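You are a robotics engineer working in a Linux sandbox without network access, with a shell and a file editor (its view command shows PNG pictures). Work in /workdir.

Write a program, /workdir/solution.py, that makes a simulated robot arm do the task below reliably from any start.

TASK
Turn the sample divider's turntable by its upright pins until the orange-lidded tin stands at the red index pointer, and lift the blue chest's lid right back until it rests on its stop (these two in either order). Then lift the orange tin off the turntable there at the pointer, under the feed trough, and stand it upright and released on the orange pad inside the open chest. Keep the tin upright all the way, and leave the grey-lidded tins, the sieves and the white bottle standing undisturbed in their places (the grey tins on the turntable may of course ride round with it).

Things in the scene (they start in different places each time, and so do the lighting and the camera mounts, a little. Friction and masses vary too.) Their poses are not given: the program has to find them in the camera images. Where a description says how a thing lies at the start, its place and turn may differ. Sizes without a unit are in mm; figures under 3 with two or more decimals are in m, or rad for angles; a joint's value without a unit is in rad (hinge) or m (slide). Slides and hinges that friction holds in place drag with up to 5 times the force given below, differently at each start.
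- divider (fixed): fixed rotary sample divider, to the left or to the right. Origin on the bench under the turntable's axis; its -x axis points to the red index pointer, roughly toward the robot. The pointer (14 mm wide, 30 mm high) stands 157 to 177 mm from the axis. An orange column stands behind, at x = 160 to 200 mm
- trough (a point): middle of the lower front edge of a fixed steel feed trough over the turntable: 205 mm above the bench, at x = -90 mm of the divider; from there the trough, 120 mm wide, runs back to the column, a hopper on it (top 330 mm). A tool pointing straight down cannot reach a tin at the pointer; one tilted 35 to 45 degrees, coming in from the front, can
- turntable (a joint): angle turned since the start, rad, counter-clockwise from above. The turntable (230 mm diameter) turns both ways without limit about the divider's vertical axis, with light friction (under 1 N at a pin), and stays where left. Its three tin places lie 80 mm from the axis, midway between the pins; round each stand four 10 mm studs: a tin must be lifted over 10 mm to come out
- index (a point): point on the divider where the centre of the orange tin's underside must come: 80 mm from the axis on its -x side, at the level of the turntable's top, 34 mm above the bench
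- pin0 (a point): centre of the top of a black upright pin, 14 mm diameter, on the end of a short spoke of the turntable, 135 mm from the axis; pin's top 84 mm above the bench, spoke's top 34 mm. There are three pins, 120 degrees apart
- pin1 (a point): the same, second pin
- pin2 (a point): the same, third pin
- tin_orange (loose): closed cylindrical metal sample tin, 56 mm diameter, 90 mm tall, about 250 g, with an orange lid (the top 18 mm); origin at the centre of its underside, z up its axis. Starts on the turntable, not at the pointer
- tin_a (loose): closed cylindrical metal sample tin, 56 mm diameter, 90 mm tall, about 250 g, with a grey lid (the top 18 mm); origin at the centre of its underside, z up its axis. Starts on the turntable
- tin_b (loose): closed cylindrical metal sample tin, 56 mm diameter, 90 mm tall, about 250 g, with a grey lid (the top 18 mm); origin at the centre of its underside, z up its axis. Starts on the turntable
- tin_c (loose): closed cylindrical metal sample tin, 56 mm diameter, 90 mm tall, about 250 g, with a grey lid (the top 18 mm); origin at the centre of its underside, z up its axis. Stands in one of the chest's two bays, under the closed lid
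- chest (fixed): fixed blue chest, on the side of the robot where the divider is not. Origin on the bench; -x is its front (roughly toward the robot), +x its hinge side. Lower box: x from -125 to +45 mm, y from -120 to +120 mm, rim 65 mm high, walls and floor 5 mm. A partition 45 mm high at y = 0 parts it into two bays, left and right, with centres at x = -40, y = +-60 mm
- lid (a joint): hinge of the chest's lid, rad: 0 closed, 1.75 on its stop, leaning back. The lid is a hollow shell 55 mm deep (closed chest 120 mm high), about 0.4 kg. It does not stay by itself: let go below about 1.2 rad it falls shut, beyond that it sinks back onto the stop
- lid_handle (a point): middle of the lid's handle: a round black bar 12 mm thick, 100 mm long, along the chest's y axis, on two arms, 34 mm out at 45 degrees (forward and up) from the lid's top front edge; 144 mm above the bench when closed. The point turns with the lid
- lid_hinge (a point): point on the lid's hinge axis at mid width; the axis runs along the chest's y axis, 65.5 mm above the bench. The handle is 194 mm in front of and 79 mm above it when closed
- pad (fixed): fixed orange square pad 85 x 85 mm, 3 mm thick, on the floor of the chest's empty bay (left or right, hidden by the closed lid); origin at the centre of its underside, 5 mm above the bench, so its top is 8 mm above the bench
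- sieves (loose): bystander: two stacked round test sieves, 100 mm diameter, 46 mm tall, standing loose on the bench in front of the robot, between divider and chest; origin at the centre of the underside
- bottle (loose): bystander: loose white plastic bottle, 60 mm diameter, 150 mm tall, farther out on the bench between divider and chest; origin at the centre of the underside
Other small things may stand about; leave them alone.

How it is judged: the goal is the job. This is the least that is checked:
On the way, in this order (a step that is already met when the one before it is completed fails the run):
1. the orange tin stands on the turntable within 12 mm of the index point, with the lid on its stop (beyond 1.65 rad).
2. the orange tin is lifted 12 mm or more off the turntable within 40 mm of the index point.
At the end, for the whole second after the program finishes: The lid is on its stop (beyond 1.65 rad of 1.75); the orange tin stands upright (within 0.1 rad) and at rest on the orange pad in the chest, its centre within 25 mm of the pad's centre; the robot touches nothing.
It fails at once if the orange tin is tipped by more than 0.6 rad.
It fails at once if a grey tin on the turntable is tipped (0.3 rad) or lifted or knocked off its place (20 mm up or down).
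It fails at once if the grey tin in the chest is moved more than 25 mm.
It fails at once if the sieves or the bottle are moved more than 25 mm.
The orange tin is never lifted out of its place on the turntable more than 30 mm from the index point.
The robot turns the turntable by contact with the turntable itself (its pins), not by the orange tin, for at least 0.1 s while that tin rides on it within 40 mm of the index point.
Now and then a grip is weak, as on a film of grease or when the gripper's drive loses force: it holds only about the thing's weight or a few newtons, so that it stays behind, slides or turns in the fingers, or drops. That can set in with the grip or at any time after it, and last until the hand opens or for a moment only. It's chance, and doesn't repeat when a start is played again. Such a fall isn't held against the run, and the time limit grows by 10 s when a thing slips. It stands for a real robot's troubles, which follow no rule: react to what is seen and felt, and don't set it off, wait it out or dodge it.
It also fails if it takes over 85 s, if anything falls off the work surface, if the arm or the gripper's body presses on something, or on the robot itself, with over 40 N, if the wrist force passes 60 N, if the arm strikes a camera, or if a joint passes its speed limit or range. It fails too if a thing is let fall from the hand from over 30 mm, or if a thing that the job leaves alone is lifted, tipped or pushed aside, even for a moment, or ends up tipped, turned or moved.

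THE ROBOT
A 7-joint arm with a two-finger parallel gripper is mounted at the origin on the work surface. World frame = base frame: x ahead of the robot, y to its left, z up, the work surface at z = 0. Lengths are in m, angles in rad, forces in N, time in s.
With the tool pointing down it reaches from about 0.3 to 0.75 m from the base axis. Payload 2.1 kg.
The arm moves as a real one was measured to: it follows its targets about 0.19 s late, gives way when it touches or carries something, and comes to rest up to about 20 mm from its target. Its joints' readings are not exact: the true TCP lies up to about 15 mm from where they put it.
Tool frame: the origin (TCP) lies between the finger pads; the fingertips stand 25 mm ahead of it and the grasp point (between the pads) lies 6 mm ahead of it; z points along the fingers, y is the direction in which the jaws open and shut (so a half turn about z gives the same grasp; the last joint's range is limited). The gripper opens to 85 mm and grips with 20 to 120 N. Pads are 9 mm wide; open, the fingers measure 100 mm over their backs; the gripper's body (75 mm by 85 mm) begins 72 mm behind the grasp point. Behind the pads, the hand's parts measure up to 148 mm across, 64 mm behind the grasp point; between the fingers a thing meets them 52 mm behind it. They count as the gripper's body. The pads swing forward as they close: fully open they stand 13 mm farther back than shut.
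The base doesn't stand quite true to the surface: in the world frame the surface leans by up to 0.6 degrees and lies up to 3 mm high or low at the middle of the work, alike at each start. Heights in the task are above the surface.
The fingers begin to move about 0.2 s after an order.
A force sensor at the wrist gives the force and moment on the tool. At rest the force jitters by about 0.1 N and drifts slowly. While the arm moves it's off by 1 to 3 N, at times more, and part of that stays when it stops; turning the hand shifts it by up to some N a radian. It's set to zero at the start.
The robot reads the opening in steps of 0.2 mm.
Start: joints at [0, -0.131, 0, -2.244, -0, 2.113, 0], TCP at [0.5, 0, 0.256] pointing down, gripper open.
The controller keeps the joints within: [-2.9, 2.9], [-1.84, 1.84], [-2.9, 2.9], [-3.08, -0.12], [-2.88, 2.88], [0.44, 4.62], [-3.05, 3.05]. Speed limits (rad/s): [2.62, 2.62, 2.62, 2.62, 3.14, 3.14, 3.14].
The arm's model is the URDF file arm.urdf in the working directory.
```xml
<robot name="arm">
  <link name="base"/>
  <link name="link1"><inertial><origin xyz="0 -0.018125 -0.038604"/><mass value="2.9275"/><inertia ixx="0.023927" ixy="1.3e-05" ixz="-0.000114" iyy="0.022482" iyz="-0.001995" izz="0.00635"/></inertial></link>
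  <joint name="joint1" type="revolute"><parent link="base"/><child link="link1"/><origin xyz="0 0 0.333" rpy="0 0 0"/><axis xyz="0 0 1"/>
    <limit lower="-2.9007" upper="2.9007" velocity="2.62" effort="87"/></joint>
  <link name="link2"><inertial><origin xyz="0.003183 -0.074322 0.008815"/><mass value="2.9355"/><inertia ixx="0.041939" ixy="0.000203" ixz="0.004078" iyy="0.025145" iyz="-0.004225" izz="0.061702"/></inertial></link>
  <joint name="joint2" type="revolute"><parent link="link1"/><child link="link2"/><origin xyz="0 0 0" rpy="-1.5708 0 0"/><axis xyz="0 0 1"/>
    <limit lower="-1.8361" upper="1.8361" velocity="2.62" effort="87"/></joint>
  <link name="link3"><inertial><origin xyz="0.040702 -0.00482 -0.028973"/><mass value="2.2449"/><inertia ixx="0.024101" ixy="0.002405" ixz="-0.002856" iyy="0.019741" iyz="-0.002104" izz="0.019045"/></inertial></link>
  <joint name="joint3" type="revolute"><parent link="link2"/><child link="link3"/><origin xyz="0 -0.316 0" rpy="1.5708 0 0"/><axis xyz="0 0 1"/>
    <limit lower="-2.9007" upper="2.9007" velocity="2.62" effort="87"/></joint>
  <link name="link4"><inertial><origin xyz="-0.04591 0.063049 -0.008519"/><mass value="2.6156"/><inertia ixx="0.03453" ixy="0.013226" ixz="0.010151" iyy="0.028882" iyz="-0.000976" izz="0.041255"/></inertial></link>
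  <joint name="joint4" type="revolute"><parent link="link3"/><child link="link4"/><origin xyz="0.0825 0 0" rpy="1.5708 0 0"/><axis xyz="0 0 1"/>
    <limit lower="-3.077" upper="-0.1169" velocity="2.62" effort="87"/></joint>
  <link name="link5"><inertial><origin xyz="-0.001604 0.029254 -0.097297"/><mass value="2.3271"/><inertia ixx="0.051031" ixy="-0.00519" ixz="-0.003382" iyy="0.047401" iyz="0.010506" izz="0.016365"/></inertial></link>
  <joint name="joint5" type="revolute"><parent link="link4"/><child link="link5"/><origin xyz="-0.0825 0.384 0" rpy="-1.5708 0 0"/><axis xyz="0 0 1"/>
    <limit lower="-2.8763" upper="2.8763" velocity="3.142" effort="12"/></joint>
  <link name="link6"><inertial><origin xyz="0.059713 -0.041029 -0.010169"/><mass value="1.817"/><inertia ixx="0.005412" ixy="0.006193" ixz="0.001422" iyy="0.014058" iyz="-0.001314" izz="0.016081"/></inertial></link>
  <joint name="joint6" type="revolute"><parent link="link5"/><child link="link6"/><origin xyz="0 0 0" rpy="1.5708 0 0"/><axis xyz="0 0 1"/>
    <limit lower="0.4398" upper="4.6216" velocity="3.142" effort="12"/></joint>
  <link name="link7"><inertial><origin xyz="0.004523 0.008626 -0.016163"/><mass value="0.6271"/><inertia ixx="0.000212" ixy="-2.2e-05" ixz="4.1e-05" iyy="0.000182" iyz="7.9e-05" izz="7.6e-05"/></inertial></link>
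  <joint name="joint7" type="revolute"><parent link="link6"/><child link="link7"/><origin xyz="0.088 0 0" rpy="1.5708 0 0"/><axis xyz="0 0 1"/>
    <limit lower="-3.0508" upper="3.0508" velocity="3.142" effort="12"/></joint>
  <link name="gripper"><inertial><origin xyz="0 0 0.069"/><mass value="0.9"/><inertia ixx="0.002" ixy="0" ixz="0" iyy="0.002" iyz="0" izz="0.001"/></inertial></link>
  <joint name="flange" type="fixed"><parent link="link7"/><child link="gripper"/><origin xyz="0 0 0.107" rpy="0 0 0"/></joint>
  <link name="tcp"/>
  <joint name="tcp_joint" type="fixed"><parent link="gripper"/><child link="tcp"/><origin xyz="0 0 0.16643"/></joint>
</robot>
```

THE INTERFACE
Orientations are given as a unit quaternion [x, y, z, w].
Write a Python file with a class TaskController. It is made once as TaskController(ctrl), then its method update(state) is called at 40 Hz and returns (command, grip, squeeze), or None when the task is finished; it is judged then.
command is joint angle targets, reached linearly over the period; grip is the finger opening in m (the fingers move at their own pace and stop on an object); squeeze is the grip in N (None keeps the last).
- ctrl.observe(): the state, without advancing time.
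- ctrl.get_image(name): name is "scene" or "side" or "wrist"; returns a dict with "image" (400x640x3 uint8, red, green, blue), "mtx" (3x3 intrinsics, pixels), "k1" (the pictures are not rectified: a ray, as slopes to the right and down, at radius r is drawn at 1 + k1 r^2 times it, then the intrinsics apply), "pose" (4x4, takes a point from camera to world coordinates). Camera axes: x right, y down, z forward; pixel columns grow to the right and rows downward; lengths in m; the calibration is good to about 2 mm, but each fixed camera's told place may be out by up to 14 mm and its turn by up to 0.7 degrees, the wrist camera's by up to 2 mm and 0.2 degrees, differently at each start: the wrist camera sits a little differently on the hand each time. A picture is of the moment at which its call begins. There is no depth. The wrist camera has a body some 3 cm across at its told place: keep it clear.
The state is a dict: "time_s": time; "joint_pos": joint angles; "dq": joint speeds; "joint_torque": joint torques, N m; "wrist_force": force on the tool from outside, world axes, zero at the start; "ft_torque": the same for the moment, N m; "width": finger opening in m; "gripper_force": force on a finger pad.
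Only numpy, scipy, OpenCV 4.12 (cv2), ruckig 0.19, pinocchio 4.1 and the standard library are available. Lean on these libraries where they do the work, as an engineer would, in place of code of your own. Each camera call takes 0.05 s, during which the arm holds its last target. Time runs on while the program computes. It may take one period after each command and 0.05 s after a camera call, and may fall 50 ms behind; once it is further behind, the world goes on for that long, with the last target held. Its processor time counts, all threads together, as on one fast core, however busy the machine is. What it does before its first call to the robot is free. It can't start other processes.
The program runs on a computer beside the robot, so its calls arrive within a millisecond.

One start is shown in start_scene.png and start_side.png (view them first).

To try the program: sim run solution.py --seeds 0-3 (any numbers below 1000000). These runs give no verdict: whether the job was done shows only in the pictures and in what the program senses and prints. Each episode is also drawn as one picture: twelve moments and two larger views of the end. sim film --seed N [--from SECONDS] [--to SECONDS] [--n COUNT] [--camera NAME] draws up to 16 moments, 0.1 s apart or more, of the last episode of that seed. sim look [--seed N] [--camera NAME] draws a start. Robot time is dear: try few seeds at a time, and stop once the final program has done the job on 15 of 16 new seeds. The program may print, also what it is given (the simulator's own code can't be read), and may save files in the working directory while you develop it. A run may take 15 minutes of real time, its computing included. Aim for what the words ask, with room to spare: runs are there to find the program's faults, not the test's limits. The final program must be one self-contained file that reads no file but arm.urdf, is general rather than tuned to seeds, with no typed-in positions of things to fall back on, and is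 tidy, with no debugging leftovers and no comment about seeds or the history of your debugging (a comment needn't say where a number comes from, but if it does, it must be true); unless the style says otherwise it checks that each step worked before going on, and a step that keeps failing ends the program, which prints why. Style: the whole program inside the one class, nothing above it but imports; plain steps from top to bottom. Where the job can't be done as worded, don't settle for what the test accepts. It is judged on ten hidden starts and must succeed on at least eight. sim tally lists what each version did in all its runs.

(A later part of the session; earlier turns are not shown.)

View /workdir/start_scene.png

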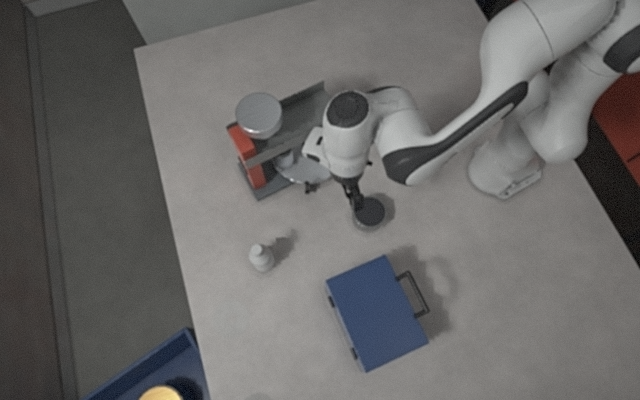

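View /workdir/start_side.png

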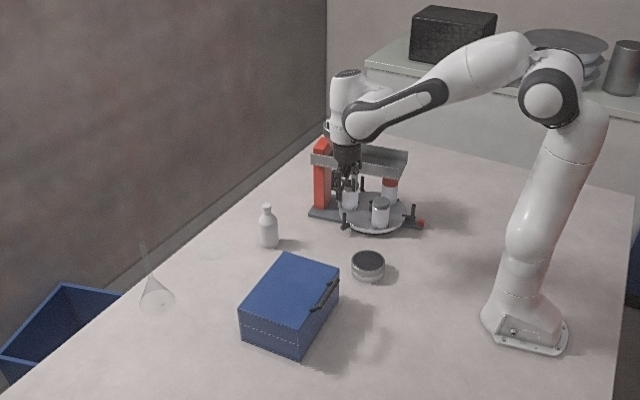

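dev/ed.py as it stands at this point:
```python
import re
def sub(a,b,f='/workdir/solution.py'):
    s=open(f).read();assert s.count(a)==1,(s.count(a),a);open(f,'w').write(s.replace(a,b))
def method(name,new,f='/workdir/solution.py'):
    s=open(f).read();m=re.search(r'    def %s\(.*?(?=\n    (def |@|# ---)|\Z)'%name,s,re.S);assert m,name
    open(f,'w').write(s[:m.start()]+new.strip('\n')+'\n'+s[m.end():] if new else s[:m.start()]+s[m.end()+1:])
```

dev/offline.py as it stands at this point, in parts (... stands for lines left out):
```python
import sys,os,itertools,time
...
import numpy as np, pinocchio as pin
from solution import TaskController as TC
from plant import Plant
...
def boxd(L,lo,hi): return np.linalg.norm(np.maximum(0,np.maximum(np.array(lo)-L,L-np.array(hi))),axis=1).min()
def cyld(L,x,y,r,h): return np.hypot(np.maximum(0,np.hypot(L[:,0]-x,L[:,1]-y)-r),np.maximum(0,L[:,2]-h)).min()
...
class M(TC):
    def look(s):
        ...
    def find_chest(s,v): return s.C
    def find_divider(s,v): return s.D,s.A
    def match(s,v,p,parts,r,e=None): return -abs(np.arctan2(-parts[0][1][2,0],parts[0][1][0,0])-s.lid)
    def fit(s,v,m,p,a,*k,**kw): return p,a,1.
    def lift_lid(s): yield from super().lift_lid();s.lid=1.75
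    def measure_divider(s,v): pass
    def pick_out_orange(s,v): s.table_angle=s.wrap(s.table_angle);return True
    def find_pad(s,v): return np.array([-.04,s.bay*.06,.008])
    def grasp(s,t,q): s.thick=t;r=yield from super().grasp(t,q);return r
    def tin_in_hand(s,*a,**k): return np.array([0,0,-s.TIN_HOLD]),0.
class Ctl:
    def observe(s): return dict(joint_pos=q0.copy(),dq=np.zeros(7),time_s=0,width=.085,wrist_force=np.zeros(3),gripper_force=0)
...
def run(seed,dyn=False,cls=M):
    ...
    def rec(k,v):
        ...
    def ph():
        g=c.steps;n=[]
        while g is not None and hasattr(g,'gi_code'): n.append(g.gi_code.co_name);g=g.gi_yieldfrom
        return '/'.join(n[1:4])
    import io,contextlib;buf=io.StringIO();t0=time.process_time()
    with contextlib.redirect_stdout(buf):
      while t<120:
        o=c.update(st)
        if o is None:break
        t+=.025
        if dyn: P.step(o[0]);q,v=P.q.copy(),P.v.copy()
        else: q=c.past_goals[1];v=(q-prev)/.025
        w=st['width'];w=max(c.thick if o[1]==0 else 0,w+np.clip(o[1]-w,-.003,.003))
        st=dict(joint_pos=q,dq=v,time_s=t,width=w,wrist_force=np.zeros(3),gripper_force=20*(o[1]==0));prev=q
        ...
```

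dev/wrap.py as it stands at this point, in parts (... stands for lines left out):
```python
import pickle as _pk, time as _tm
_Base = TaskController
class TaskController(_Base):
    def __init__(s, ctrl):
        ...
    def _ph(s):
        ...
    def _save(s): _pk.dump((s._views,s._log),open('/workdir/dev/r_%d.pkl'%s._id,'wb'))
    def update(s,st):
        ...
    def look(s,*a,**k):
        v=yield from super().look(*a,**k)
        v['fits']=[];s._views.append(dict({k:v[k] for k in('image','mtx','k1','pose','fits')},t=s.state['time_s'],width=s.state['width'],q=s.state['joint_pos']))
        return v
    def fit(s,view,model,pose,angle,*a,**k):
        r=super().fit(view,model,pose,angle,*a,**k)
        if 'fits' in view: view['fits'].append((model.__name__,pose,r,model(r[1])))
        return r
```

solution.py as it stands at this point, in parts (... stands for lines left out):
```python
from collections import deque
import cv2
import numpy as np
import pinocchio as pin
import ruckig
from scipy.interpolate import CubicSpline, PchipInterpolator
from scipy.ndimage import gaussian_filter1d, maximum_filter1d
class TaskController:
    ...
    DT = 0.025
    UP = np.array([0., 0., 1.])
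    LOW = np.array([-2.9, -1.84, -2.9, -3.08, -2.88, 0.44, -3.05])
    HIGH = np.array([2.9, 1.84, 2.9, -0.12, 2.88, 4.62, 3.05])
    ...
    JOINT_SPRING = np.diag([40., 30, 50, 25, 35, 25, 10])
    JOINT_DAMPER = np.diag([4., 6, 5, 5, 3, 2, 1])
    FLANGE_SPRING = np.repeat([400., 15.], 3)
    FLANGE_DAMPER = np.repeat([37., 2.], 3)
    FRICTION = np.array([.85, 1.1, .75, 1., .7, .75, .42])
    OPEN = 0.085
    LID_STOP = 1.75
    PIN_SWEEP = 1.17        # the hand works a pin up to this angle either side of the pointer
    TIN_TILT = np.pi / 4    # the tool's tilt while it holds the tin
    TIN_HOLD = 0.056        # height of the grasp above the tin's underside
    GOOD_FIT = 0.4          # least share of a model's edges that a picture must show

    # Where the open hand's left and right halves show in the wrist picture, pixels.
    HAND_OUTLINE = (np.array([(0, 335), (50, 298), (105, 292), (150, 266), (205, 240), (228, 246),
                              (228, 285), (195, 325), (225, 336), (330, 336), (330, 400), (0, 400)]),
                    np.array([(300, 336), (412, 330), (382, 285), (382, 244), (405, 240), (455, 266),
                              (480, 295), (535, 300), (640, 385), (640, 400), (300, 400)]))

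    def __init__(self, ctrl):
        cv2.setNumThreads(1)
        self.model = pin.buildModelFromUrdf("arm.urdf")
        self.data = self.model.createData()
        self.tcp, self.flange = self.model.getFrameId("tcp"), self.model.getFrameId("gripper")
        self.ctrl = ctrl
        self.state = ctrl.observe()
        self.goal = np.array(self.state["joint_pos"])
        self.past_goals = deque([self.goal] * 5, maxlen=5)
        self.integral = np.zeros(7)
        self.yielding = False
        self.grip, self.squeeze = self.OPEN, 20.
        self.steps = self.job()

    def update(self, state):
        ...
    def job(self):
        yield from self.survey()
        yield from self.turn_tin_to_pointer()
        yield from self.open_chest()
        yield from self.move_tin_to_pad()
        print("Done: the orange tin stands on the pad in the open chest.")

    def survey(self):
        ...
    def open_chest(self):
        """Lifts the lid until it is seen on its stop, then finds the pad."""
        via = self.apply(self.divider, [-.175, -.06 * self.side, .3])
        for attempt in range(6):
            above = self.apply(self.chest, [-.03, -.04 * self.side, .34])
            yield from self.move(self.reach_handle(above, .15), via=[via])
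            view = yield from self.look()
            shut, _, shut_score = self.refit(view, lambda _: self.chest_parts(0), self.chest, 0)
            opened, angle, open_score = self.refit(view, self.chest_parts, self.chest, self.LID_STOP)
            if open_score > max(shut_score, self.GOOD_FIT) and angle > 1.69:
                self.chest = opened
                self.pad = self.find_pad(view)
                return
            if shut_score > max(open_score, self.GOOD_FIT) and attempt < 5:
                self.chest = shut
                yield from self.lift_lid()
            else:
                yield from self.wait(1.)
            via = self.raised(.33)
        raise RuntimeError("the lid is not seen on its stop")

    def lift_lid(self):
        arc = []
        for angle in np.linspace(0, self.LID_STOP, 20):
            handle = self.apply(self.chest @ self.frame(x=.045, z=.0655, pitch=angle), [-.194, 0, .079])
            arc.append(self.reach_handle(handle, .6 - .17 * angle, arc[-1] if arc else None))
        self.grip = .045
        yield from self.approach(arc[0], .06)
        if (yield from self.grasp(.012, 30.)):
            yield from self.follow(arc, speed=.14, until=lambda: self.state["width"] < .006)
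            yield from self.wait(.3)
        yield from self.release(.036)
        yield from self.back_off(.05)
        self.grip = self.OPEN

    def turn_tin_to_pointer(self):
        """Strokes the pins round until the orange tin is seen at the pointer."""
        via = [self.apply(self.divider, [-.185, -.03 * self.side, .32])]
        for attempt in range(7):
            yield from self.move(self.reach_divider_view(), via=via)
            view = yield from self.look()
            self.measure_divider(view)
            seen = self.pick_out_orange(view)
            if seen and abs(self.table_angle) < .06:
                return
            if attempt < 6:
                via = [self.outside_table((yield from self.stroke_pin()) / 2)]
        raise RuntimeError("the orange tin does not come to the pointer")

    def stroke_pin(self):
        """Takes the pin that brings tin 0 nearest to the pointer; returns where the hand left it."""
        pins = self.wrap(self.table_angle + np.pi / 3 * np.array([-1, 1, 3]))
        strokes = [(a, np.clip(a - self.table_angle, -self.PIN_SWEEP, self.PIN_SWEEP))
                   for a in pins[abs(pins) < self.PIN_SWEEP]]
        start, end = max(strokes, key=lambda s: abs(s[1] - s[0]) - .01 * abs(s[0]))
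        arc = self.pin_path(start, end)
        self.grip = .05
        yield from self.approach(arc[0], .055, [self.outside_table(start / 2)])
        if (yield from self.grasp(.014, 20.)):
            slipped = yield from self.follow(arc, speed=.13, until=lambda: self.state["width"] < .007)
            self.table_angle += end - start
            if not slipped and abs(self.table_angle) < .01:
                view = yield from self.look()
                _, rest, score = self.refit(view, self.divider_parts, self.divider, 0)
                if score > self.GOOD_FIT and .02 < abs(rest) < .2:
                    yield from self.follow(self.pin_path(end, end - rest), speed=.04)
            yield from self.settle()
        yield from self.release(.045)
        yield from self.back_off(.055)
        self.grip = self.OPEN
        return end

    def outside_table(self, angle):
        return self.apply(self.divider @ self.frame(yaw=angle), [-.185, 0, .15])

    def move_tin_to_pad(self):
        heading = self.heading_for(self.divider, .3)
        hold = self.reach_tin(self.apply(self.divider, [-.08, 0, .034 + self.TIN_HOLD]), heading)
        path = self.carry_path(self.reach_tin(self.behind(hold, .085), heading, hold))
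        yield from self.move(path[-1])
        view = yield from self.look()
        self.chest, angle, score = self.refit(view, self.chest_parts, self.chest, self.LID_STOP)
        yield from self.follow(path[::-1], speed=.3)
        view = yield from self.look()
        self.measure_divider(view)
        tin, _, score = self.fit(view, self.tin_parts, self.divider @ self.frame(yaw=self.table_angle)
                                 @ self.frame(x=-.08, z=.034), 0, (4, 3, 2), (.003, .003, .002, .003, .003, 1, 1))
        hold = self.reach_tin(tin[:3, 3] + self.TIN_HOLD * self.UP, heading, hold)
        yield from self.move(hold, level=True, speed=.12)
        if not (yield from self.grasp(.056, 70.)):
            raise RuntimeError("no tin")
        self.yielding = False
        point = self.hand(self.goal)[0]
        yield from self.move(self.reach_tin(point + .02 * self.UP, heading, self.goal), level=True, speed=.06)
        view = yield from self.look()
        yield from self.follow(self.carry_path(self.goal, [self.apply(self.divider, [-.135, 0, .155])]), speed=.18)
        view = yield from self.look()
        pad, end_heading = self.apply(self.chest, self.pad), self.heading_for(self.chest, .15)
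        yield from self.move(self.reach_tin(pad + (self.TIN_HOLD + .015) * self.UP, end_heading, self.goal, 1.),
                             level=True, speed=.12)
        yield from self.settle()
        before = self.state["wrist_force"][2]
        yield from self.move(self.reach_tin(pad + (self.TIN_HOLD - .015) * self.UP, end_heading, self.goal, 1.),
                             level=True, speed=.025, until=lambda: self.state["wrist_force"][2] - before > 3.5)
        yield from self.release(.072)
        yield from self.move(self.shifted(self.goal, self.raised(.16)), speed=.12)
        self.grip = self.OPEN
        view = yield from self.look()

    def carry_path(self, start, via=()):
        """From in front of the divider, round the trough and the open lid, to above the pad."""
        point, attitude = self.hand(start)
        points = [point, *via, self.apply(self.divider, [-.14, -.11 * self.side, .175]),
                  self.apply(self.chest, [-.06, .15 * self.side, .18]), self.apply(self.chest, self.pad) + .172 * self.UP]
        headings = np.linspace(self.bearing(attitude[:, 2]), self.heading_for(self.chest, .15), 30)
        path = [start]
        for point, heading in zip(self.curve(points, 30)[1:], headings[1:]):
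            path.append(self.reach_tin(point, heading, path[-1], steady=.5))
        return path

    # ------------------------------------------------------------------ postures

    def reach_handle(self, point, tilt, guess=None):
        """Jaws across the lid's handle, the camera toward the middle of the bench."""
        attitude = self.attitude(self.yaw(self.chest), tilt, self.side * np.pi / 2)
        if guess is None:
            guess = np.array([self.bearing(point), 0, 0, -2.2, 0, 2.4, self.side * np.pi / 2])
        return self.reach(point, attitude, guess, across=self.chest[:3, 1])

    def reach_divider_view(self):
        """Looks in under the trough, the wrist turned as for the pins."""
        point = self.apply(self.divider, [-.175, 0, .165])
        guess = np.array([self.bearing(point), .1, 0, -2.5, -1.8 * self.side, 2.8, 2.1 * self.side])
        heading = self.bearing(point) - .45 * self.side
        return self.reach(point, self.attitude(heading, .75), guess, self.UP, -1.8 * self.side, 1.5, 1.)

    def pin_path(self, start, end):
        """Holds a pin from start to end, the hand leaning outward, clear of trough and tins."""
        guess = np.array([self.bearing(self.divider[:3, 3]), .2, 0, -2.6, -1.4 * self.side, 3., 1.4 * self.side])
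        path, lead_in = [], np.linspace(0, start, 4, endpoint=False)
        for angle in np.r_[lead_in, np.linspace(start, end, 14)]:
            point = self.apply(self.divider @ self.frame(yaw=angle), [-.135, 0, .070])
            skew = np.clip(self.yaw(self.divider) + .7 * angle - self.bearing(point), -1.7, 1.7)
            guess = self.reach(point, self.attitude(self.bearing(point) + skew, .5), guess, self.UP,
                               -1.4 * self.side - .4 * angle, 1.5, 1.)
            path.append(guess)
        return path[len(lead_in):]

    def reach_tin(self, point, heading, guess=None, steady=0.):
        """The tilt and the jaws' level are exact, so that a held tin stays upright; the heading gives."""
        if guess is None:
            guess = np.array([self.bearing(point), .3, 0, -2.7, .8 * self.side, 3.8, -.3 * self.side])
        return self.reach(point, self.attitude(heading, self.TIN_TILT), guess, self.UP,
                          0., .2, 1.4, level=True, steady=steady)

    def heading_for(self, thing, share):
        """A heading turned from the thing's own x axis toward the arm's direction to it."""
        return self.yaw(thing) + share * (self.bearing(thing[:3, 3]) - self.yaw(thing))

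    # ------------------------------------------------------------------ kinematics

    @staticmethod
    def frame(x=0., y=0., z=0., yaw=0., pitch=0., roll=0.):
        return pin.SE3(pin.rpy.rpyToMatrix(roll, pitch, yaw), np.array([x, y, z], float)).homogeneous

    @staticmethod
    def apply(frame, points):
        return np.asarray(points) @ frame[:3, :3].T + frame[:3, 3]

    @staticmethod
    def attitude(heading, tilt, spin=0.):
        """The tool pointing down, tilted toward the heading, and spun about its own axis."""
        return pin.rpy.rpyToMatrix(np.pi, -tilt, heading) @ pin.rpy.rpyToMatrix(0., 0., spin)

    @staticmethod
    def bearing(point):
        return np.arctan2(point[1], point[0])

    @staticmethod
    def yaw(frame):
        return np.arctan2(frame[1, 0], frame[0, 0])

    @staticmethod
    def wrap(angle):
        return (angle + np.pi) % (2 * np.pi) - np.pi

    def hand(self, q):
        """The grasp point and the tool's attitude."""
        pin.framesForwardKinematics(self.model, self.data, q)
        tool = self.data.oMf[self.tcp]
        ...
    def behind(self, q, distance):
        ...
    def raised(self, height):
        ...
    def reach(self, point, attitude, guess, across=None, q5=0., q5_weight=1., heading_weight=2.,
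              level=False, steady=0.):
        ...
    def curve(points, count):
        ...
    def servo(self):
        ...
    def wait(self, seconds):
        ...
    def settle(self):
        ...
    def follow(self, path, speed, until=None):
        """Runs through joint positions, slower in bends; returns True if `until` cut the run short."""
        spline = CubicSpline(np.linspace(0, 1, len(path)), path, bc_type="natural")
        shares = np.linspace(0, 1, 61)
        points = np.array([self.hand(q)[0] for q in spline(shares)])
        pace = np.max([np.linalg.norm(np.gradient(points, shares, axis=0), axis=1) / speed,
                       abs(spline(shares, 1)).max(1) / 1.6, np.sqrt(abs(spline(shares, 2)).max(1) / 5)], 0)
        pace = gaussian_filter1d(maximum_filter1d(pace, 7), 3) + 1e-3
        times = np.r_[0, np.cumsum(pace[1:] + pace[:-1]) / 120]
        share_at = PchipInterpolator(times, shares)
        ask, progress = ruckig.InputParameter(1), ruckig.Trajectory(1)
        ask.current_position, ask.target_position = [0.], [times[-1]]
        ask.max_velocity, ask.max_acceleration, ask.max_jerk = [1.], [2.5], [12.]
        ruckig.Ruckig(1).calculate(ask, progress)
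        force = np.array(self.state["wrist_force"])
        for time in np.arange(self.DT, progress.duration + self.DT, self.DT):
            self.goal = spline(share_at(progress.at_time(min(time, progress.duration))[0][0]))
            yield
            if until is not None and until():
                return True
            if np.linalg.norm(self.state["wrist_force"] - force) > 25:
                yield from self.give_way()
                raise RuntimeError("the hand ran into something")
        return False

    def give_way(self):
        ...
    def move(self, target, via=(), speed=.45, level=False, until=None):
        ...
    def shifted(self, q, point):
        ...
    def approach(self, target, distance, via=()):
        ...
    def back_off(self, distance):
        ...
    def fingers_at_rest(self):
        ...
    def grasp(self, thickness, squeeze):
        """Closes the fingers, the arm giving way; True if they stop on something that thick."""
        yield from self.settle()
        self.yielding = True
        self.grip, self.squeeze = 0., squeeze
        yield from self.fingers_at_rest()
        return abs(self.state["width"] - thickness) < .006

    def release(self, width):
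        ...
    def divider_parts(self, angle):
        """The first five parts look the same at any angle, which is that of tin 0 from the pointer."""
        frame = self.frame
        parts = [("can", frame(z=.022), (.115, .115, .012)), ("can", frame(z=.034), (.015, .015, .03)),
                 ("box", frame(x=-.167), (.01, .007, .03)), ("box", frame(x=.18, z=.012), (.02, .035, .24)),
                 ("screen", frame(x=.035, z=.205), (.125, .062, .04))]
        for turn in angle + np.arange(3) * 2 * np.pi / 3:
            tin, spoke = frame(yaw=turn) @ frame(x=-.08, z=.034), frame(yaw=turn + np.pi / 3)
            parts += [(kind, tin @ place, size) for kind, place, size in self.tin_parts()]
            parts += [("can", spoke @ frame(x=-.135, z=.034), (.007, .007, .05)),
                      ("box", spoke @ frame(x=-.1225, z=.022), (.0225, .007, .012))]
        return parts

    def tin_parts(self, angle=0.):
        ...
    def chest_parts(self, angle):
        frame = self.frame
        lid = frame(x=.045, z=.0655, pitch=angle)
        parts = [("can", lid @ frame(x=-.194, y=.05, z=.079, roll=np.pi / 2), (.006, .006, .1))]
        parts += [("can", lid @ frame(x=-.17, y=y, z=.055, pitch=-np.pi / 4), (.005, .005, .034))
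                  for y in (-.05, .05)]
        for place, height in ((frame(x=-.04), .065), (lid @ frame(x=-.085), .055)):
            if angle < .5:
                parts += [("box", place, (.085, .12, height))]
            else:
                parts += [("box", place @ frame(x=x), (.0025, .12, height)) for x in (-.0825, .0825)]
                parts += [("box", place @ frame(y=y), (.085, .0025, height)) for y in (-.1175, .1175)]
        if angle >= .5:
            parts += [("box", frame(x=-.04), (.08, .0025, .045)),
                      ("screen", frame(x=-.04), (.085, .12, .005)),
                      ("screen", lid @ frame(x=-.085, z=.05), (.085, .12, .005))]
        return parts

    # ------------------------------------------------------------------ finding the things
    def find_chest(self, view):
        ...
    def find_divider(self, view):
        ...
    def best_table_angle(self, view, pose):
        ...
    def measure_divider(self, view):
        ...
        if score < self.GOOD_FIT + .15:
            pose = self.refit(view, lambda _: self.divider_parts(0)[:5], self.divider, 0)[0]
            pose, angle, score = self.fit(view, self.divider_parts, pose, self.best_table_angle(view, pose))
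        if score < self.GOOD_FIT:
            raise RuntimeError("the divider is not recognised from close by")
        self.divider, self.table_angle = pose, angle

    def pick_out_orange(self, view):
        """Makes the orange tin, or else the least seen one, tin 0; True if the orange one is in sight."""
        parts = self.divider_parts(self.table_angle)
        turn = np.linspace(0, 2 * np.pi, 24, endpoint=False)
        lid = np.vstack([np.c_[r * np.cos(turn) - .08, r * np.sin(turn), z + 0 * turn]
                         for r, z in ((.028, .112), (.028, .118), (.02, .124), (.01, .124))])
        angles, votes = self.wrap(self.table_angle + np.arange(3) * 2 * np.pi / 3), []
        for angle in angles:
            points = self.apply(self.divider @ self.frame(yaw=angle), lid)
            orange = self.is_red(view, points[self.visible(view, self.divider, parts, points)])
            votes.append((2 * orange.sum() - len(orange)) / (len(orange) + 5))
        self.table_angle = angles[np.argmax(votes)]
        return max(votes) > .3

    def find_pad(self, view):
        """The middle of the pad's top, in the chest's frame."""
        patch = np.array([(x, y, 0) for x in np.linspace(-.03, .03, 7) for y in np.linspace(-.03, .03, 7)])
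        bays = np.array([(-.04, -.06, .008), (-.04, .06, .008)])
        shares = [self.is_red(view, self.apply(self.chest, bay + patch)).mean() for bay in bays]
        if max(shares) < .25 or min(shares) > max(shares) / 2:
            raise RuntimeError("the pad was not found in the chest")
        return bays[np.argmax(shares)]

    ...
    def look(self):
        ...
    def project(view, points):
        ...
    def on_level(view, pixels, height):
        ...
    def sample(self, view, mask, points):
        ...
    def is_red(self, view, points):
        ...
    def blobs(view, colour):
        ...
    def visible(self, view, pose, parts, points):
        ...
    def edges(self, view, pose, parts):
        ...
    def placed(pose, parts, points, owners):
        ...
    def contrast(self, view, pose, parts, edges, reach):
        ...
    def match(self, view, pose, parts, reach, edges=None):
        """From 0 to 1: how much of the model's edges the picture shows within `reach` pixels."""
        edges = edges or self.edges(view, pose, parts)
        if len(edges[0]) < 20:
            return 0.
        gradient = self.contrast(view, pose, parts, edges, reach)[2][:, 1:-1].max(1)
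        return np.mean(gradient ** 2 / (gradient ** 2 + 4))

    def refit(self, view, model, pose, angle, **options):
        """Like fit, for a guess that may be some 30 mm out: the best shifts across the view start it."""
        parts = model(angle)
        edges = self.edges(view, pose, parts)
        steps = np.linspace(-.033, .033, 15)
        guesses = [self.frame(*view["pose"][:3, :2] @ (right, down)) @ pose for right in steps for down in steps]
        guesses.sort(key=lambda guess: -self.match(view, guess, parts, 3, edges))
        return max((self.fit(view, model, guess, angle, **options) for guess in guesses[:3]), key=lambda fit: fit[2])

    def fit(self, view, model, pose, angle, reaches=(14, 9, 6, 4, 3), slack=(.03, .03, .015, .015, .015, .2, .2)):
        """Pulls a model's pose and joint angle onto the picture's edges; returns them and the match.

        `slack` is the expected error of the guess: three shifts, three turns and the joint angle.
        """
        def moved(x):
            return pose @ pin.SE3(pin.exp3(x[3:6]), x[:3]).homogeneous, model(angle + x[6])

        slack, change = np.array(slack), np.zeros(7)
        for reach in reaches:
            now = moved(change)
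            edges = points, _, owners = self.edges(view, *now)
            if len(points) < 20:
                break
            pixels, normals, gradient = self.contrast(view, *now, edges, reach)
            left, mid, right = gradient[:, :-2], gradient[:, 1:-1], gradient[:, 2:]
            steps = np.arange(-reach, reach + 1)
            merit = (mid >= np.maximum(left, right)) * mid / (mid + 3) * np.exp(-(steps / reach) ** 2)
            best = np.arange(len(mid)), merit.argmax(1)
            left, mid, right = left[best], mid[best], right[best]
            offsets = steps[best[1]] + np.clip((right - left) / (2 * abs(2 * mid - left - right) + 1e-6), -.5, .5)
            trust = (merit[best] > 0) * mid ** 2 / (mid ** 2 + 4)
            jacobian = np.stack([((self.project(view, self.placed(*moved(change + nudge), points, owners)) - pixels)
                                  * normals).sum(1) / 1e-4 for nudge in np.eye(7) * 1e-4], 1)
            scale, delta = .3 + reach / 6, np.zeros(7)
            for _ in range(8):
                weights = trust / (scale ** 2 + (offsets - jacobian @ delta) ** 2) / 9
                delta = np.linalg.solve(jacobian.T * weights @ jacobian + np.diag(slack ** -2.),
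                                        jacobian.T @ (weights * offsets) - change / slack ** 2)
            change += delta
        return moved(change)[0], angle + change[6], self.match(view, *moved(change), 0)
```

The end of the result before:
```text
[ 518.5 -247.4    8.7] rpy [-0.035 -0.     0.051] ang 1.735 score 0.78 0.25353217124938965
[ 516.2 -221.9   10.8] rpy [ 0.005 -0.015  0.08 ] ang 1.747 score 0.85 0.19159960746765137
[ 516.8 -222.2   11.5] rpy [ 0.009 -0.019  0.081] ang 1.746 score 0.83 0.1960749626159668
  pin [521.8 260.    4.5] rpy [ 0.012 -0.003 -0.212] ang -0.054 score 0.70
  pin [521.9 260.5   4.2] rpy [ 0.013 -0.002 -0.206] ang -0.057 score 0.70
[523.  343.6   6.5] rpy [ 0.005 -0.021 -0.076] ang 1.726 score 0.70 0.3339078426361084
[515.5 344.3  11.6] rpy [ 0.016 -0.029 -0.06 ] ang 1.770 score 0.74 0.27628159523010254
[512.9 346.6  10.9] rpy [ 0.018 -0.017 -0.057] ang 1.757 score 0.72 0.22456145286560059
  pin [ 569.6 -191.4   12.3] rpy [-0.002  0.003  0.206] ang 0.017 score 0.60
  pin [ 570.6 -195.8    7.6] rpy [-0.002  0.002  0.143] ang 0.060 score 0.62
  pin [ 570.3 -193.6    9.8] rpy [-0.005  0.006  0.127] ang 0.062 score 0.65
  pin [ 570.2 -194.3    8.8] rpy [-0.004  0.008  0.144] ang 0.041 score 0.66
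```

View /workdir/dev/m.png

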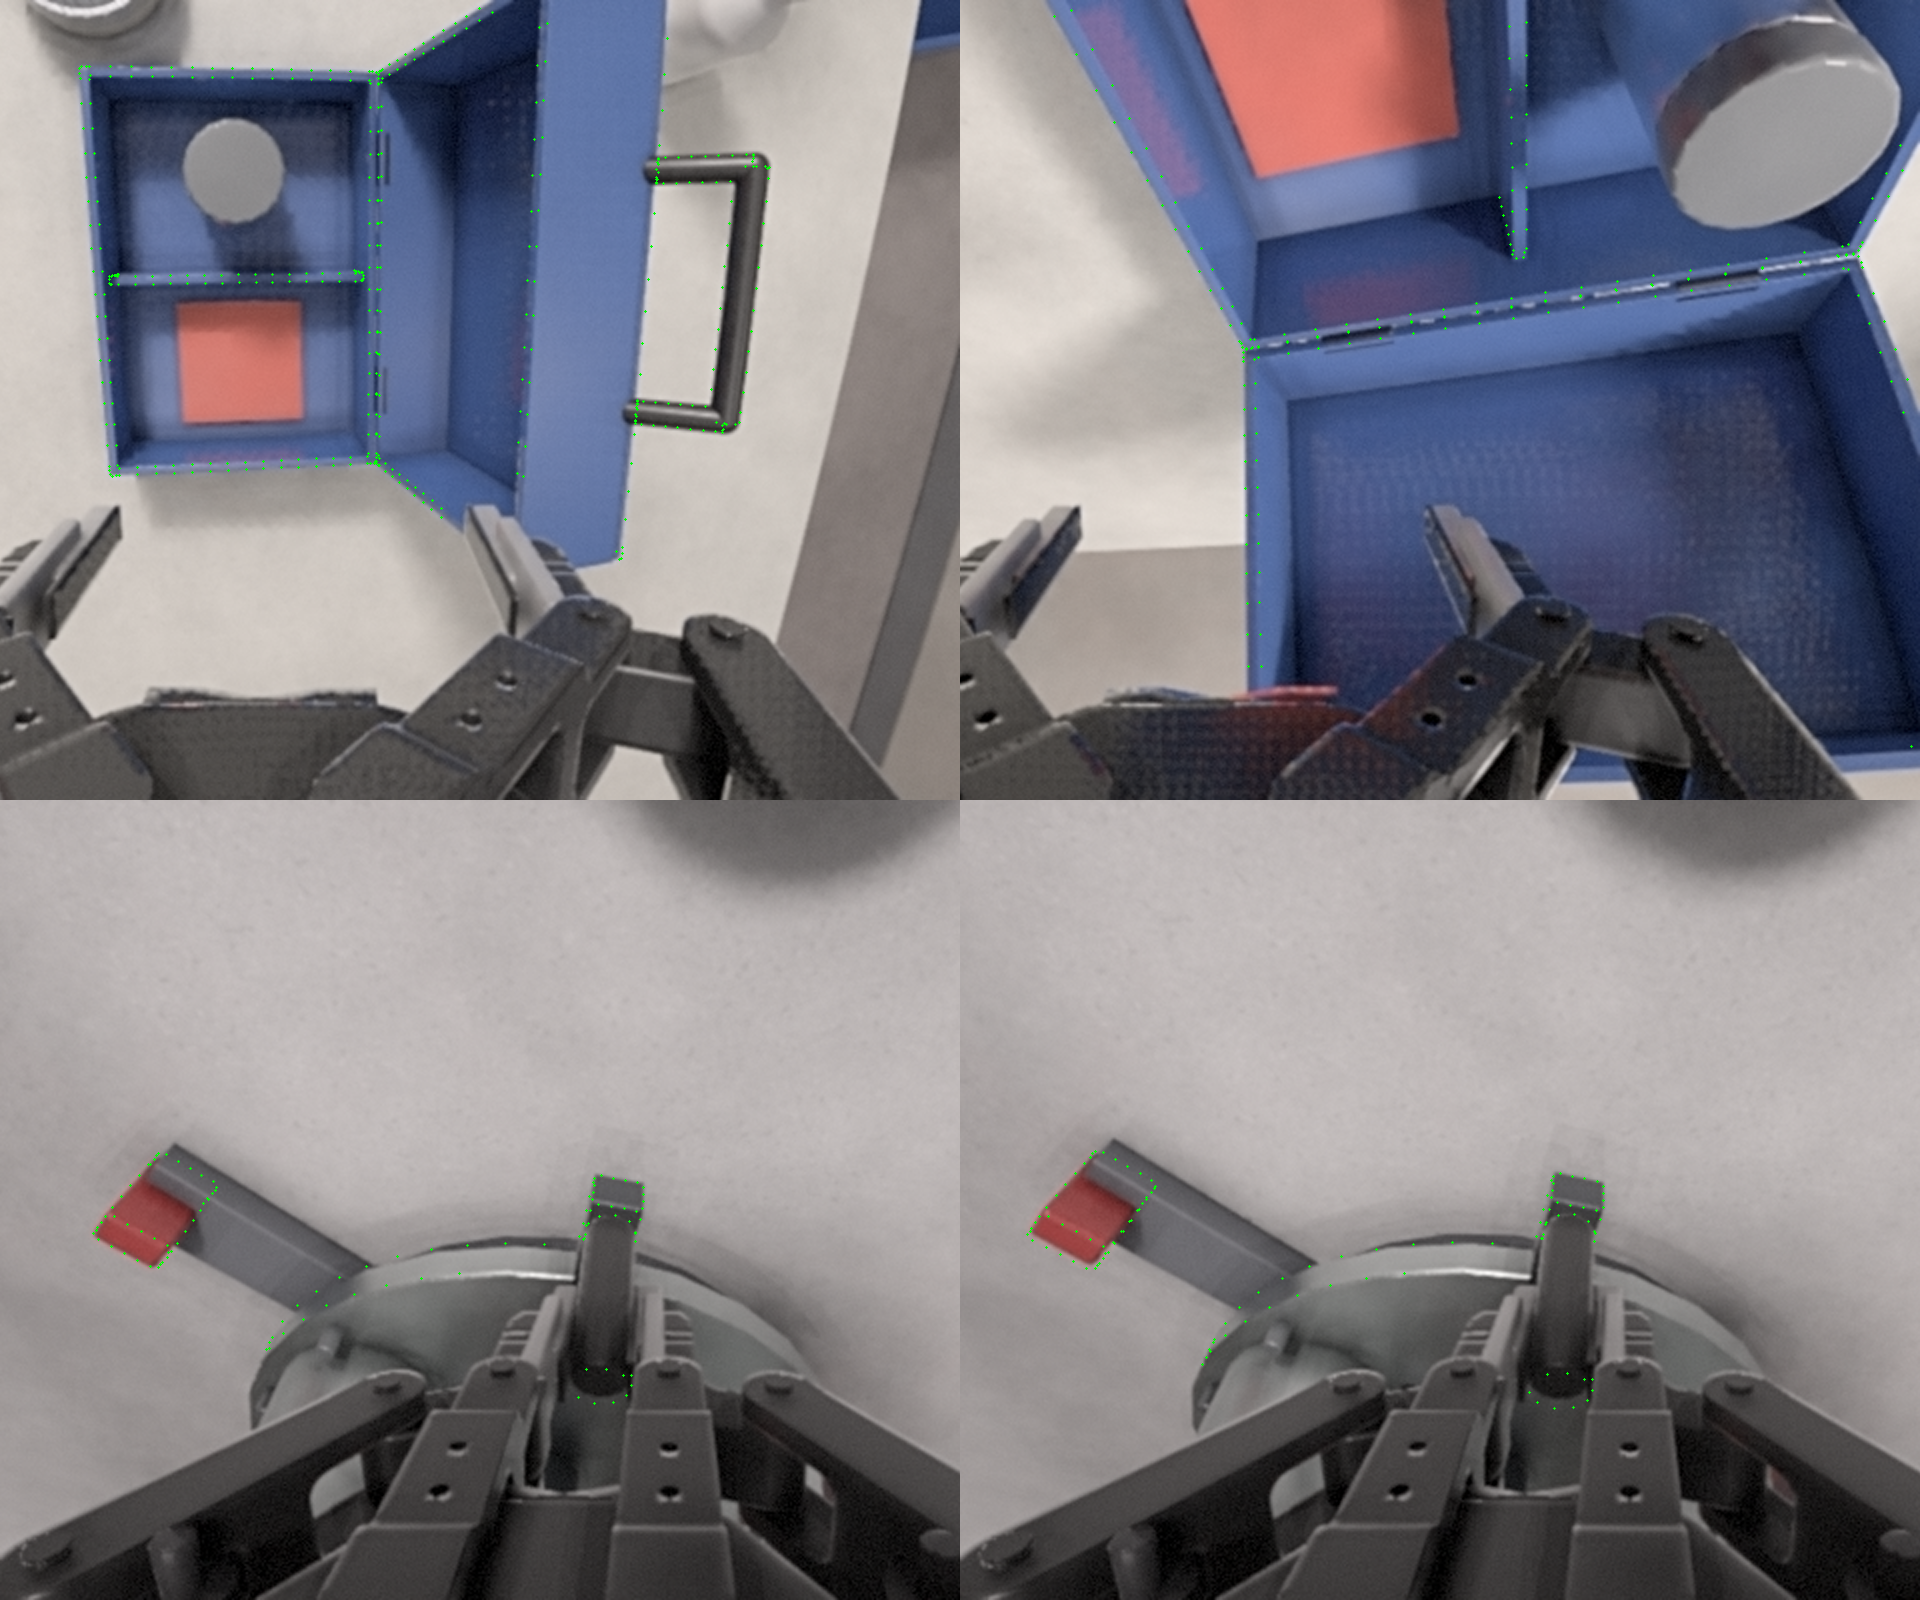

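```bash
cd /workdir; cat > dev/e5.py <<'E'
from ed import *
sub("""        self.steps = self.job()
""","""        self.chest = self.divider = None    # their frames, as last measured
        self.table_angle = 0.               # of the orange tin from the pointer
        self.side = 0.                      # +1 with the divider on the left, -1 on the right
        self.pad = None                     # the middle of its top, in the chest's frame
        self.steps = self.job()
""")
sub("""    # Where the open hand's""","""    # How far a guess may be out: three shifts, three turns, and the thing's own joint angle.
    FAR = (.03, .03, .015, .015, .015, .2, .2)
    NEAR = (.01, .01, .01, .01, .01, .015, .2)

    # Where the open hand's""")
sub("slack=(.03, .03, .015, .015, .015, .2, .2)","slack=FAR")
sub("""returns them and the match.

        `slack` is the expected error of the guess: three shifts, three turns and the joint angle.
        \"\"\"""",'returns them and the match."""')
sub("def refit(self, view, model, pose, angle, **options):","def refit(self, view, model, pose, angle, slack=FAR):")
sub("self.fit(view, model, guess, angle, **options)","self.fit(view, model, guess, angle, slack)")
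sub("pose, angle, reaches=(14, 9, 6, 4, 3), slack=FAR","pose, angle, slack=FAR, reaches=(14, 9, 6, 4, 3)")
sub("some 30 mm out","some 45 mm out")
sub("np.linspace(-.033, .033, 15)","np.linspace(-.045, .045, 19)")
sub("self.refit(view, self.divider_parts, self.divider, 0)","self.refit(view, self.divider_parts, self.divider, 0, self.NEAR)")
sub("abs(self.table_angle) < .06","abs(self.table_angle) < .075")
sub("""                 ("screen", frame(x=.035""","""                 ("box", frame(x=-.0875), (.0875, .015, .012)), ("screen", frame(x=.035""")
sub("The first five parts","The first six parts")
s=open('/workdir/solution.py').read().replace("(0)[:5]","(0)[:6]");open('/workdir/solution.py','w').write(s)
sub("""(.085, .12, .005))]
        return parts""","""(.085, .12, .005))]
        if self.pad is not None:
            parts += [("box", frame(*self.pad[:2], .005), (.0425, .0425, .003))]
        return parts""")
sub("angle > 1.69:","angle > 1.68:")
method('lift_lid','''
    def lift_lid(self):
        """Takes the handle, measured again from close by, and swings it round the hinge to the stop."""
        def handle(chest, angle):
            return self.apply(chest @ self.frame(x=.045, z=.0655, pitch=angle), [-.194, 0, .079])

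        self.grip = .05
        first = self.reach_handle(handle(self.chest, 0), .6)
        yield from self.move(self.shifted(first, self.behind(first, .06)))
        view = yield from self.look()
        near, _, score = self.refit(view, lambda _: self.chest_parts(0), self.chest, 0, self.NEAR)
        correction = (handle(near, 0) - handle(self.chest, 0)) * (score > self.GOOD_FIT)
        arc = [first]
        for share in np.linspace(0, 1, 20):
            point = handle(self.chest, share * self.LID_STOP) + (1 - share) * correction
            arc.append(self.reach_handle(point, .6 - .3 * share, arc[-1]))
        yield from self.move(arc[1], speed=.1)
        if (yield from self.grasp(.012, 30.)):
            yield from self.follow(arc[1:], speed=.14, until=lambda: self.state["width"] < .005)
            yield from self.wait(.3)
        yield from self.release(.036)
        yield from self.back_off(.05)
        self.grip = self.OPEN
''')
sub("""        yield from self.approach(arc[0], .055, [self.outside_table(start / 2)])
""","""        yield from self.move(self.shifted(arc[0], self.behind(arc[0], .055)), [self.outside_table(start / 2)])
        yield from self.move(arc[0], speed=.1)
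""")
method('approach','')
method('carry_path','')
method('move_tin_to_pad','''
    def move_tin_to_pad(self):
        """Carries the tin over, picking it up again from wherever a weak grip leaves it standing."""
        tin = yield from self.come_to_pointer()
        for _ in range(5):
            if (yield from self.pick_up(tin)):
                yield from self.carry_to_pad()
            last_known = self.hand(self.goal)[0] - self.TIN_HOLD * self.UP
            yield from self.release(self.opening_at(last_known))
            yield from self.move(self.shifted(self.goal, self.clear_of(self.goal)), speed=.15)
            tin, view = yield from self.find_tin(last_known)
            if self.in_chest(tin):
                self.measure_open_chest(view)
                if np.all(abs(tin - self.apply(self.chest, self.pad)) < (.014, .014, .015)):
                    return
            print("The tin is not on the pad yet: picking it up again.")
            self.grip = self.opening_at(tin)
            hold = self.reach_hold(tin, self.goal)
            yield from self.move(self.reach_tin(self.clear_of(hold), self.heading(hold), hold), speed=.2)
            tin, _ = yield from self.find_tin(tin)
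        raise RuntimeError("the tin keeps slipping")

    def come_to_pointer(self):
        """Runs the carry backwards with the hand empty, measuring both ends; returns the tin's place."""
        hold = self.reach_hold(self.apply(self.divider, [-.08, 0, .034]))
        path = self.carry_path(self.reach_tin(self.clear_of(hold), self.heading(hold), hold))
        yield from self.move(path[-1])
        self.measure_open_chest((yield from self.look()))
        yield from self.follow(path[::-1], speed=.35)
        view = yield from self.look()
        self.measure_divider(view)
        if not self.pick_out_orange(view) or abs(self.table_angle) > .12:
            raise RuntimeError("the orange tin is no longer at the pointer")
        place = self.divider @ self.frame(yaw=self.table_angle) @ self.frame(x=-.08, z=.034)
        return self.fit(view, self.tin_parts, place, 0, [.003] * 7, (4, 3, 2))[0][:3, 3]

    def pick_up(self, tin):
        """Lifts the tin clear of the studs; if it slides in the fingers, sets it back and returns False."""
        hold = self.reach_hold(tin, self.goal)
        yield from self.move(hold, level=True, speed=.12)
        if not (yield from self.grasp(.056, 70.)):
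            return False
        before = yield from self.tin_in_hand()
        self.yielding = False
        point = self.hand(hold)[0]
        yield from self.move(self.reach_tin(point + .02 * self.UP, self.heading(hold), hold, 1.), level=True, speed=.06)
        after = yield from self.tin_in_hand()
        if self.tin_lost():
            return False
        if np.linalg.norm(after - before) > .004 or self.state["gripper_force"] < self.squeeze / 2:
            yield from self.touch_down(point - .002 * self.UP)
            return False
        return True

    def carry_to_pad(self):
        """Ends with the tin touching the pad, or where it has left the fingers."""
        if (yield from self.follow(self.carry_path(self.goal), speed=.22, until=self.tin_lost)):
            return
        point = self.apply(self.chest, self.pad) - (yield from self.tin_in_hand())
        free = self.state["wrist_force"][2]
        above = self.reach_tin(point + .015 * self.UP, self.heading(self.goal), self.goal, 1.)
        if not (yield from self.move(above, level=True, speed=.13,
                                     until=lambda: self.tin_lost() or self.state["wrist_force"][2] - free > 8)):
            yield from self.touch_down(point - .012 * self.UP)

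    def touch_down(self, lowest):
        """Lowers the tin slowly until the wrist feels it standing."""
        yield from self.settle()
        free = self.state["wrist_force"][2]
        yield from self.move(self.reach_tin(lowest, self.heading(self.goal), self.goal, 1.), level=True, speed=.025,
                             until=lambda: self.state["wrist_force"][2] - free > 3.5)

    def tin_lost(self):
        return self.state["width"] < .045

    def carry_path(self, start):
        """Out from under the trough or straight up, then round trough and open lid to above the pad."""
        point = self.hand(start)[0]
        end = self.apply(self.chest, self.pad) + .175 * self.UP
        corners = [self.apply(self.divider, [-.14, -.11 * self.side, .175]),
                   self.apply(self.chest, [-.06, .15 * self.side, .183])]
        corners = [corner for corner in corners if (point[1] - corner[1]) * self.side > .04]
        if point[2] > self.divider[2, 3] + .135:
            points = [point, *corners, end]
        elif self.under_trough(point):
            points = [point, self.apply(self.divider, [-.135, 0, .155]), *corners, end]
        else:
            points = [point, np.r_[point[:2], end[2] - .03], np.r_[point[:2], end[2]], *corners, end]
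        headings = np.linspace(self.heading(start), self.heading_for(self.chest, .15), 30)
        path = [start]
        for point, heading in zip(self.curve(points, 30)[1:], headings[1:]):
            path.append(self.reach_tin(point, heading, path[-1], .5))
        return path

    def under_trough(self, point):
        x, y, _ = self.apply(np.linalg.inv(self.divider), point)
        return x > -.14 and abs(y) < .12

    def in_chest(self, point):
        x, y, _ = self.apply(np.linalg.inv(self.chest), point)
        return abs(x + .04) < .085 and abs(y) < .12

    def opening_at(self, point):
        return .072 if self.in_chest(point) else self.OPEN

    def clear_of(self, hold):
        """Where the hand waits before it takes the tin in the posture `hold`, and after it lets go."""
        point = self.hand(hold)[0]
        return self.behind(hold, .085) if self.under_trough(point) else point + .095 * self.UP
''')
sub("""    def heading_for(self""",'''    def reach_hold(self, tin, guess=None):
        """Holds the standing tin; out on the bench a little higher, to keep the fingertips over the sieves."""
        if self.under_trough(tin):
            return self.reach_tin(tin + self.TIN_HOLD * self.UP, self.heading_for(self.divider, .3), guess)
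        heading = self.heading_for(self.chest, .15) if self.in_chest(tin) else self.heading(guess)
        return self.reach_tin(tin + (self.TIN_HOLD + .01) * self.UP, heading, guess, .3)

    def heading(self, q):
        return self.bearing(self.hand(q)[1][:, 2])

    def heading_for(self''')
sub("""    def pick_out_orange(""",'''    def measure_open_chest(self, view):
        pose, angle, score = self.refit(view, self.chest_parts, self.chest, self.LID_STOP)
        if score < self.GOOD_FIT or angle < 1.65:
            raise RuntimeError("the open chest is not recognised from close by")
        self.chest = pose

    def pick_out_orange(''')
method('pick_out_orange','''
    def orange_share(self, view, pose, parts, tin):
        """How much of what shows of a tin's lid is orange, and the number of points that show."""
        turn = np.linspace(0, 2 * np.pi, 24, endpoint=False)
        lid = self.apply(tin, np.vstack([np.c_[r * np.cos(turn), r * np.sin(turn), z + 0 * turn]
                                         for r, z in ((.028, .078), (.028, .084), (.02, .09), (.01, .09))]))
        orange = self.sample(view, "red", lid[self.visible(view, pose, parts, lid)])
        return orange.sum() / max(1, len(orange)), len(orange)

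    def pick_out_orange(self, view):
        """Makes the orange tin, or else the least seen one, tin 0; True if the orange one is in sight."""
        parts = self.divider_parts(self.table_angle)
        angles, votes = self.wrap(self.table_angle + np.arange(3) * 2 * np.pi / 3), []
        for angle in angles:
            tin = self.divider @ self.frame(yaw=angle) @ self.frame(x=-.08, z=.034)
            share, count = self.orange_share(view, self.divider, parts, tin)
            votes.append((2 * share - 1) * count / (count + 5))
        self.table_angle = angles[np.argmax(votes)]
        return max(votes) > .3

    def best_tin(self, view, places, slack):
        """The middle of the underside of the upright orange tin that fits best, and how well."""
        parts = self.tin_parts()
        fits = [self.fit(view, self.tin_parts, self.frame(*place), 0, slack) for place in places]
        return max(((pose[:3, 3], score * self.orange_share(view, pose, parts, pose)[0]) for pose, _, score in fits),
                   key=lambda found: found[1])

    def find_tin(self, guess):
        """Looks for the tin at the guess and under each orange patch; returns its place and the picture."""
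        view = yield from self.look()
        places = [guess, self.refit(view, self.tin_parts, self.frame(*guess), 0, self.NEAR)[0][:3, 3]]
        for blob in self.blobs(view, "red"):
            if len(blob) > 400:
                places += [self.on_level(view, blob, z + .085).mean(0) - .085 * self.UP for z in (0, .015, .034, .046)]
        tin, score = self.best_tin(view, places, (.02, .02, .01, .02, .02, 1, 1))
        if score < self.GOOD_FIT + .1:
            raise RuntimeError("the orange tin is not seen standing upright")
        return tin, view

    def tin_in_hand(self):
        """From the grasp point to the middle of the held tin's underside, however far it has slid."""
        view = yield from self.look()
        point = self.hand(self.state["joint_pos"])[0]
        places = [point - drop * self.UP for drop in np.linspace(self.TIN_HOLD, .091, 6)]
        tin, score = self.best_tin(view, places, (.004, .004, .006, .03, .03, 1, 1))
        return (tin if score > self.GOOD_FIT else places[-1]) - point
''')
sub("self.is_red(view, self.apply(self.chest, bay + patch))",'self.sample(view, "red", self.apply(self.chest, bay + patch))')
method('is_red','')
sub("""        self.grip, self.squeeze = 0., squeeze
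""","""        self.squeeze = squeeze
        for self.grip in np.arange(self.grip, thickness - .006, -.07 * self.DT):
            yield
        self.grip = 0.
""")
sub("""            if np.linalg.norm(self.state["wrist_force"] - force) > 25:
""","""            pushes.append(np.linalg.norm(self.state["wrist_force"] - force))
            if min(pushes) > 25:
""")
sub("""        force = np.array(self.state["wrist_force"])
""","""        force, pushes = np.array(self.state["wrist_force"]), deque([0.], maxlen=2)
""")
f='/workdir/dev/offline.py'
sub("    def tin_in_hand(s,*a,**k): return np.array([0,0,-s.TIN_HOLD]),0.\n","""    def tin_in_hand(s):
        yield from s.settle();return np.array([0,0,-s.TIN_HOLD])
    def find_tin(s,g):
        yield from s.settle();return g,{}
    def refit(s,v,m,p,a,*k):
        if m==s.chest_parts: return p,a,float(s.lid>0)
        return p,a,.9*(s.lid==0)
""",f)
sub("gripper_force=20*(o[1]==0)","gripper_force=70*(o[1]==0)",f)
sub("w=max(c.thick if o[1]==0 else 0,","w=max(c.thick if c.yielding and o[1]<w or o[1]==0 else 0,",f)
sub("    def fit(s,view","""    def best_tin(s,*a):
        r=super().best_tin(*a);print('%.1f tin'%s.state['time_s'],r[0]*1000,'rel',(r[0]-s.hand(s.state['joint_pos'])[0])*1000,'%.2f'%r[1],'gf %.0f'%s.state['gripper_force']);return r
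    def measure_open_chest(s,v):
        super().measure_open_chest(v);print('%.1f pad'%s.state['time_s'],s.apply(s.chest,s.pad)*1000)
    def measure_divider(s,v):
        D=s.divider;super().measure_divider(v);print('%.1f div'%s.state['time_s'],s.divider[:3,3]*1000,'moved %.0f yaw %.2f ang %.3f'%(np.linalg.norm((D-s.divider)[:3,3])*1000,s.yaw(s.divider),s.table_angle))
    def grasp(s,*a):
        r=yield from super().grasp(*a)
        if not r: print('GRASP FAILED',a,s.state['width'])
        return r
    def follow(s,*a,**k):
        r=yield from super().follow(*a,**k)
        if r and s.state['width']<.045: print('%.1f LOST'%s.state['time_s'],s.state['width'])
        return r
    def fit(s,view""",'/workdir/dev/wrap.py')
E
cd dev; python3 e5.py; cd ..; export OMP_NUM_THREADS=1; python3 dev/offline.py 60 | head -40
```

```text
time [40.35 47.97 62.2 ]
-v median -1.676
     21 -1.771 18.8 open_chest/move/follow [ 0.52 -0.2  -0.22  0.64  0.15  0.2  -0.69  1.  ]
     8 -1.769 29.8 move_tin_to_pad/come_to_pointer/follow [ 0.58  0.23 -0.22  0.5  -0.37  0.11  1.13 -1.  ]
     3 -1.767 41.0 move_tin_to_pad/carry_to_pad/follow [ 0.58  0.12 -0.21  0.43 -0.34  0.04  1.24 -1.  ]
-a median -6.27
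     10 -9.405 7.5 turn_tin_to_pointer/stroke_pin/move [ 0.55  0.11 -0.11  0.59 -0.25  0.25  2.85  1.  ]
     4 -9.402 7.4 turn_tin_to_pointer/stroke_pin/move [ 0.55  0.09  0.24  0.55 -0.26 -0.03  1.18  1.  ]
     26 -8.867 7.0 turn_tin_to_pointer/stroke_pin/move [ 0.47  0.32  0.18  0.51 -0.23 -0.15  3.01 -1.  ]
trough median 0.018
     4 0.0 0.1 survey/move/follow [ 0.55  0.09  0.24  0.55 -0.26 -0.03  1.18  1.  ]
     31 0.0 0.1 survey/move/follow [ 0.58  0.09 -0.14  0.52 -0.24 -0.19 -1.43  1.  ]
     56 0.0 0.1 survey/move/follow [ 0.56 -0.09  0.26  0.51  0.28 -0.26  3.02  1.  ]
tins median 0.05
     54 0.037 8.8 turn_tin_to_pointer/stroke_pin/look [ 0.47 -0.35  0.23  0.43  0.33 -0.23 -0.79 -1.  ]
     34 0.039 12.1 turn_tin_to_pointer/move/follow [ 0.46 -0.32  0.26  0.49  0.27 -0.15  2.97 -1.  ]
     37 0.04 11.8 turn_tin_to_pointer/move/follow [ 0.45 -0.34  0.19  0.45  0.3  -0.24  2.97  1.  ]
box median 0.011
     0 0.011 40.0 move_tin_to_pad/carry_to_pad/touch_down [ 0.49  0.36 -0.27  0.53 -0.12 -0.23 -1.21  1.  ]
     1 0.011 42.7 move_tin_to_pad/carry_to_pad/touch_down [ 0.47 -0.35  0.1   0.51  0.18  0.18 -1.34  1.  ]
     2 0.011 48.8 move_tin_to_pad/carry_to_pad/touch_down [ 0.62  0.14  0.03  0.51 -0.2  -0.19  3.08 -1.  ]
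greytin median 0.03
     1 0.018 43.4 move_tin_to_pad/move/follow [ 0.47 -0.35  0.1   0.51  0.18  0.18 -1.34  1.  ]
     27 0.019 48.7 move_tin_to_pad/move/follow [ 0.49 -0.32  0.2   0.43  0.35 -0.15  1.28  1.  ]
     37 0.019 57.8 move_tin_to_pad/move/follow [ 0.45 -0.34  0.19  0.45  0.3  -0.24  2.97  1.  ]
self median 0.207
     16 0.18 3.6 turn_tin_to_pointer/move/follow [ 0.45  0.32  0.23  0.63 -0.23  0.23 -0.68  1.  ]
     15 0.183 3.4 turn_tin_to_pointer/move/follow [ 0.47  0.3   0.27  0.58 -0.13 -0.16  0.91  1.  ]
     21 0.184 2.7 turn_tin_to_pointer/move/follow [ 0.52 -0.2  -0.22  0.64  0.15  0.2  -0.69  1.  ]
lim median 0.145
     53 0.116 30.5 move_tin_to_pad/come_to_pointer/follow [ 0.53  0.33  0.21  0.45 -0.35  0.26 -1.15 -1.  ]
     42 0.124 43.5 move_tin_to_pad/carry_to_pad/follow [ 0.48 -0.36 -0.17  0.5   0.39 -0.26 -0.84  1.  ]
     4 0.127 15.4 turn_tin_to_pointer/move/follow [ 0.55  0.09  0.24  0.55 -0.26 -0.03  1.18  1.  ]
-q3 median -0.148
     54 -0.203 13.8 open_chest/move/follow [ 0.47 -0.35  0.23  0.43  0.33 -0.23 -0.79 -1.  ]
     37 -0.199 23.7 open_chest/move/follow [ 0.45 -0.34  0.19  0.45  0.3  -0.24  2.97  1.  ]
     34 -0.196 23.9 open_chest/move/follow [ 0.46 -0.32  0.26  0.49  0.27 -0.15  2.97 -1.  ]
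lid median 0.017
     0 0.017 23.8 open_chest/move/follow [ 0.49  0.36 -0.27  0.53 -0.12 -0.23 -1.21  1.  ]
     1 0.017 24.7 open_chest/move/follow [ 0.47 -0.35  0.1   0.51  0.18  0.18 -1.34  1.  ]
```

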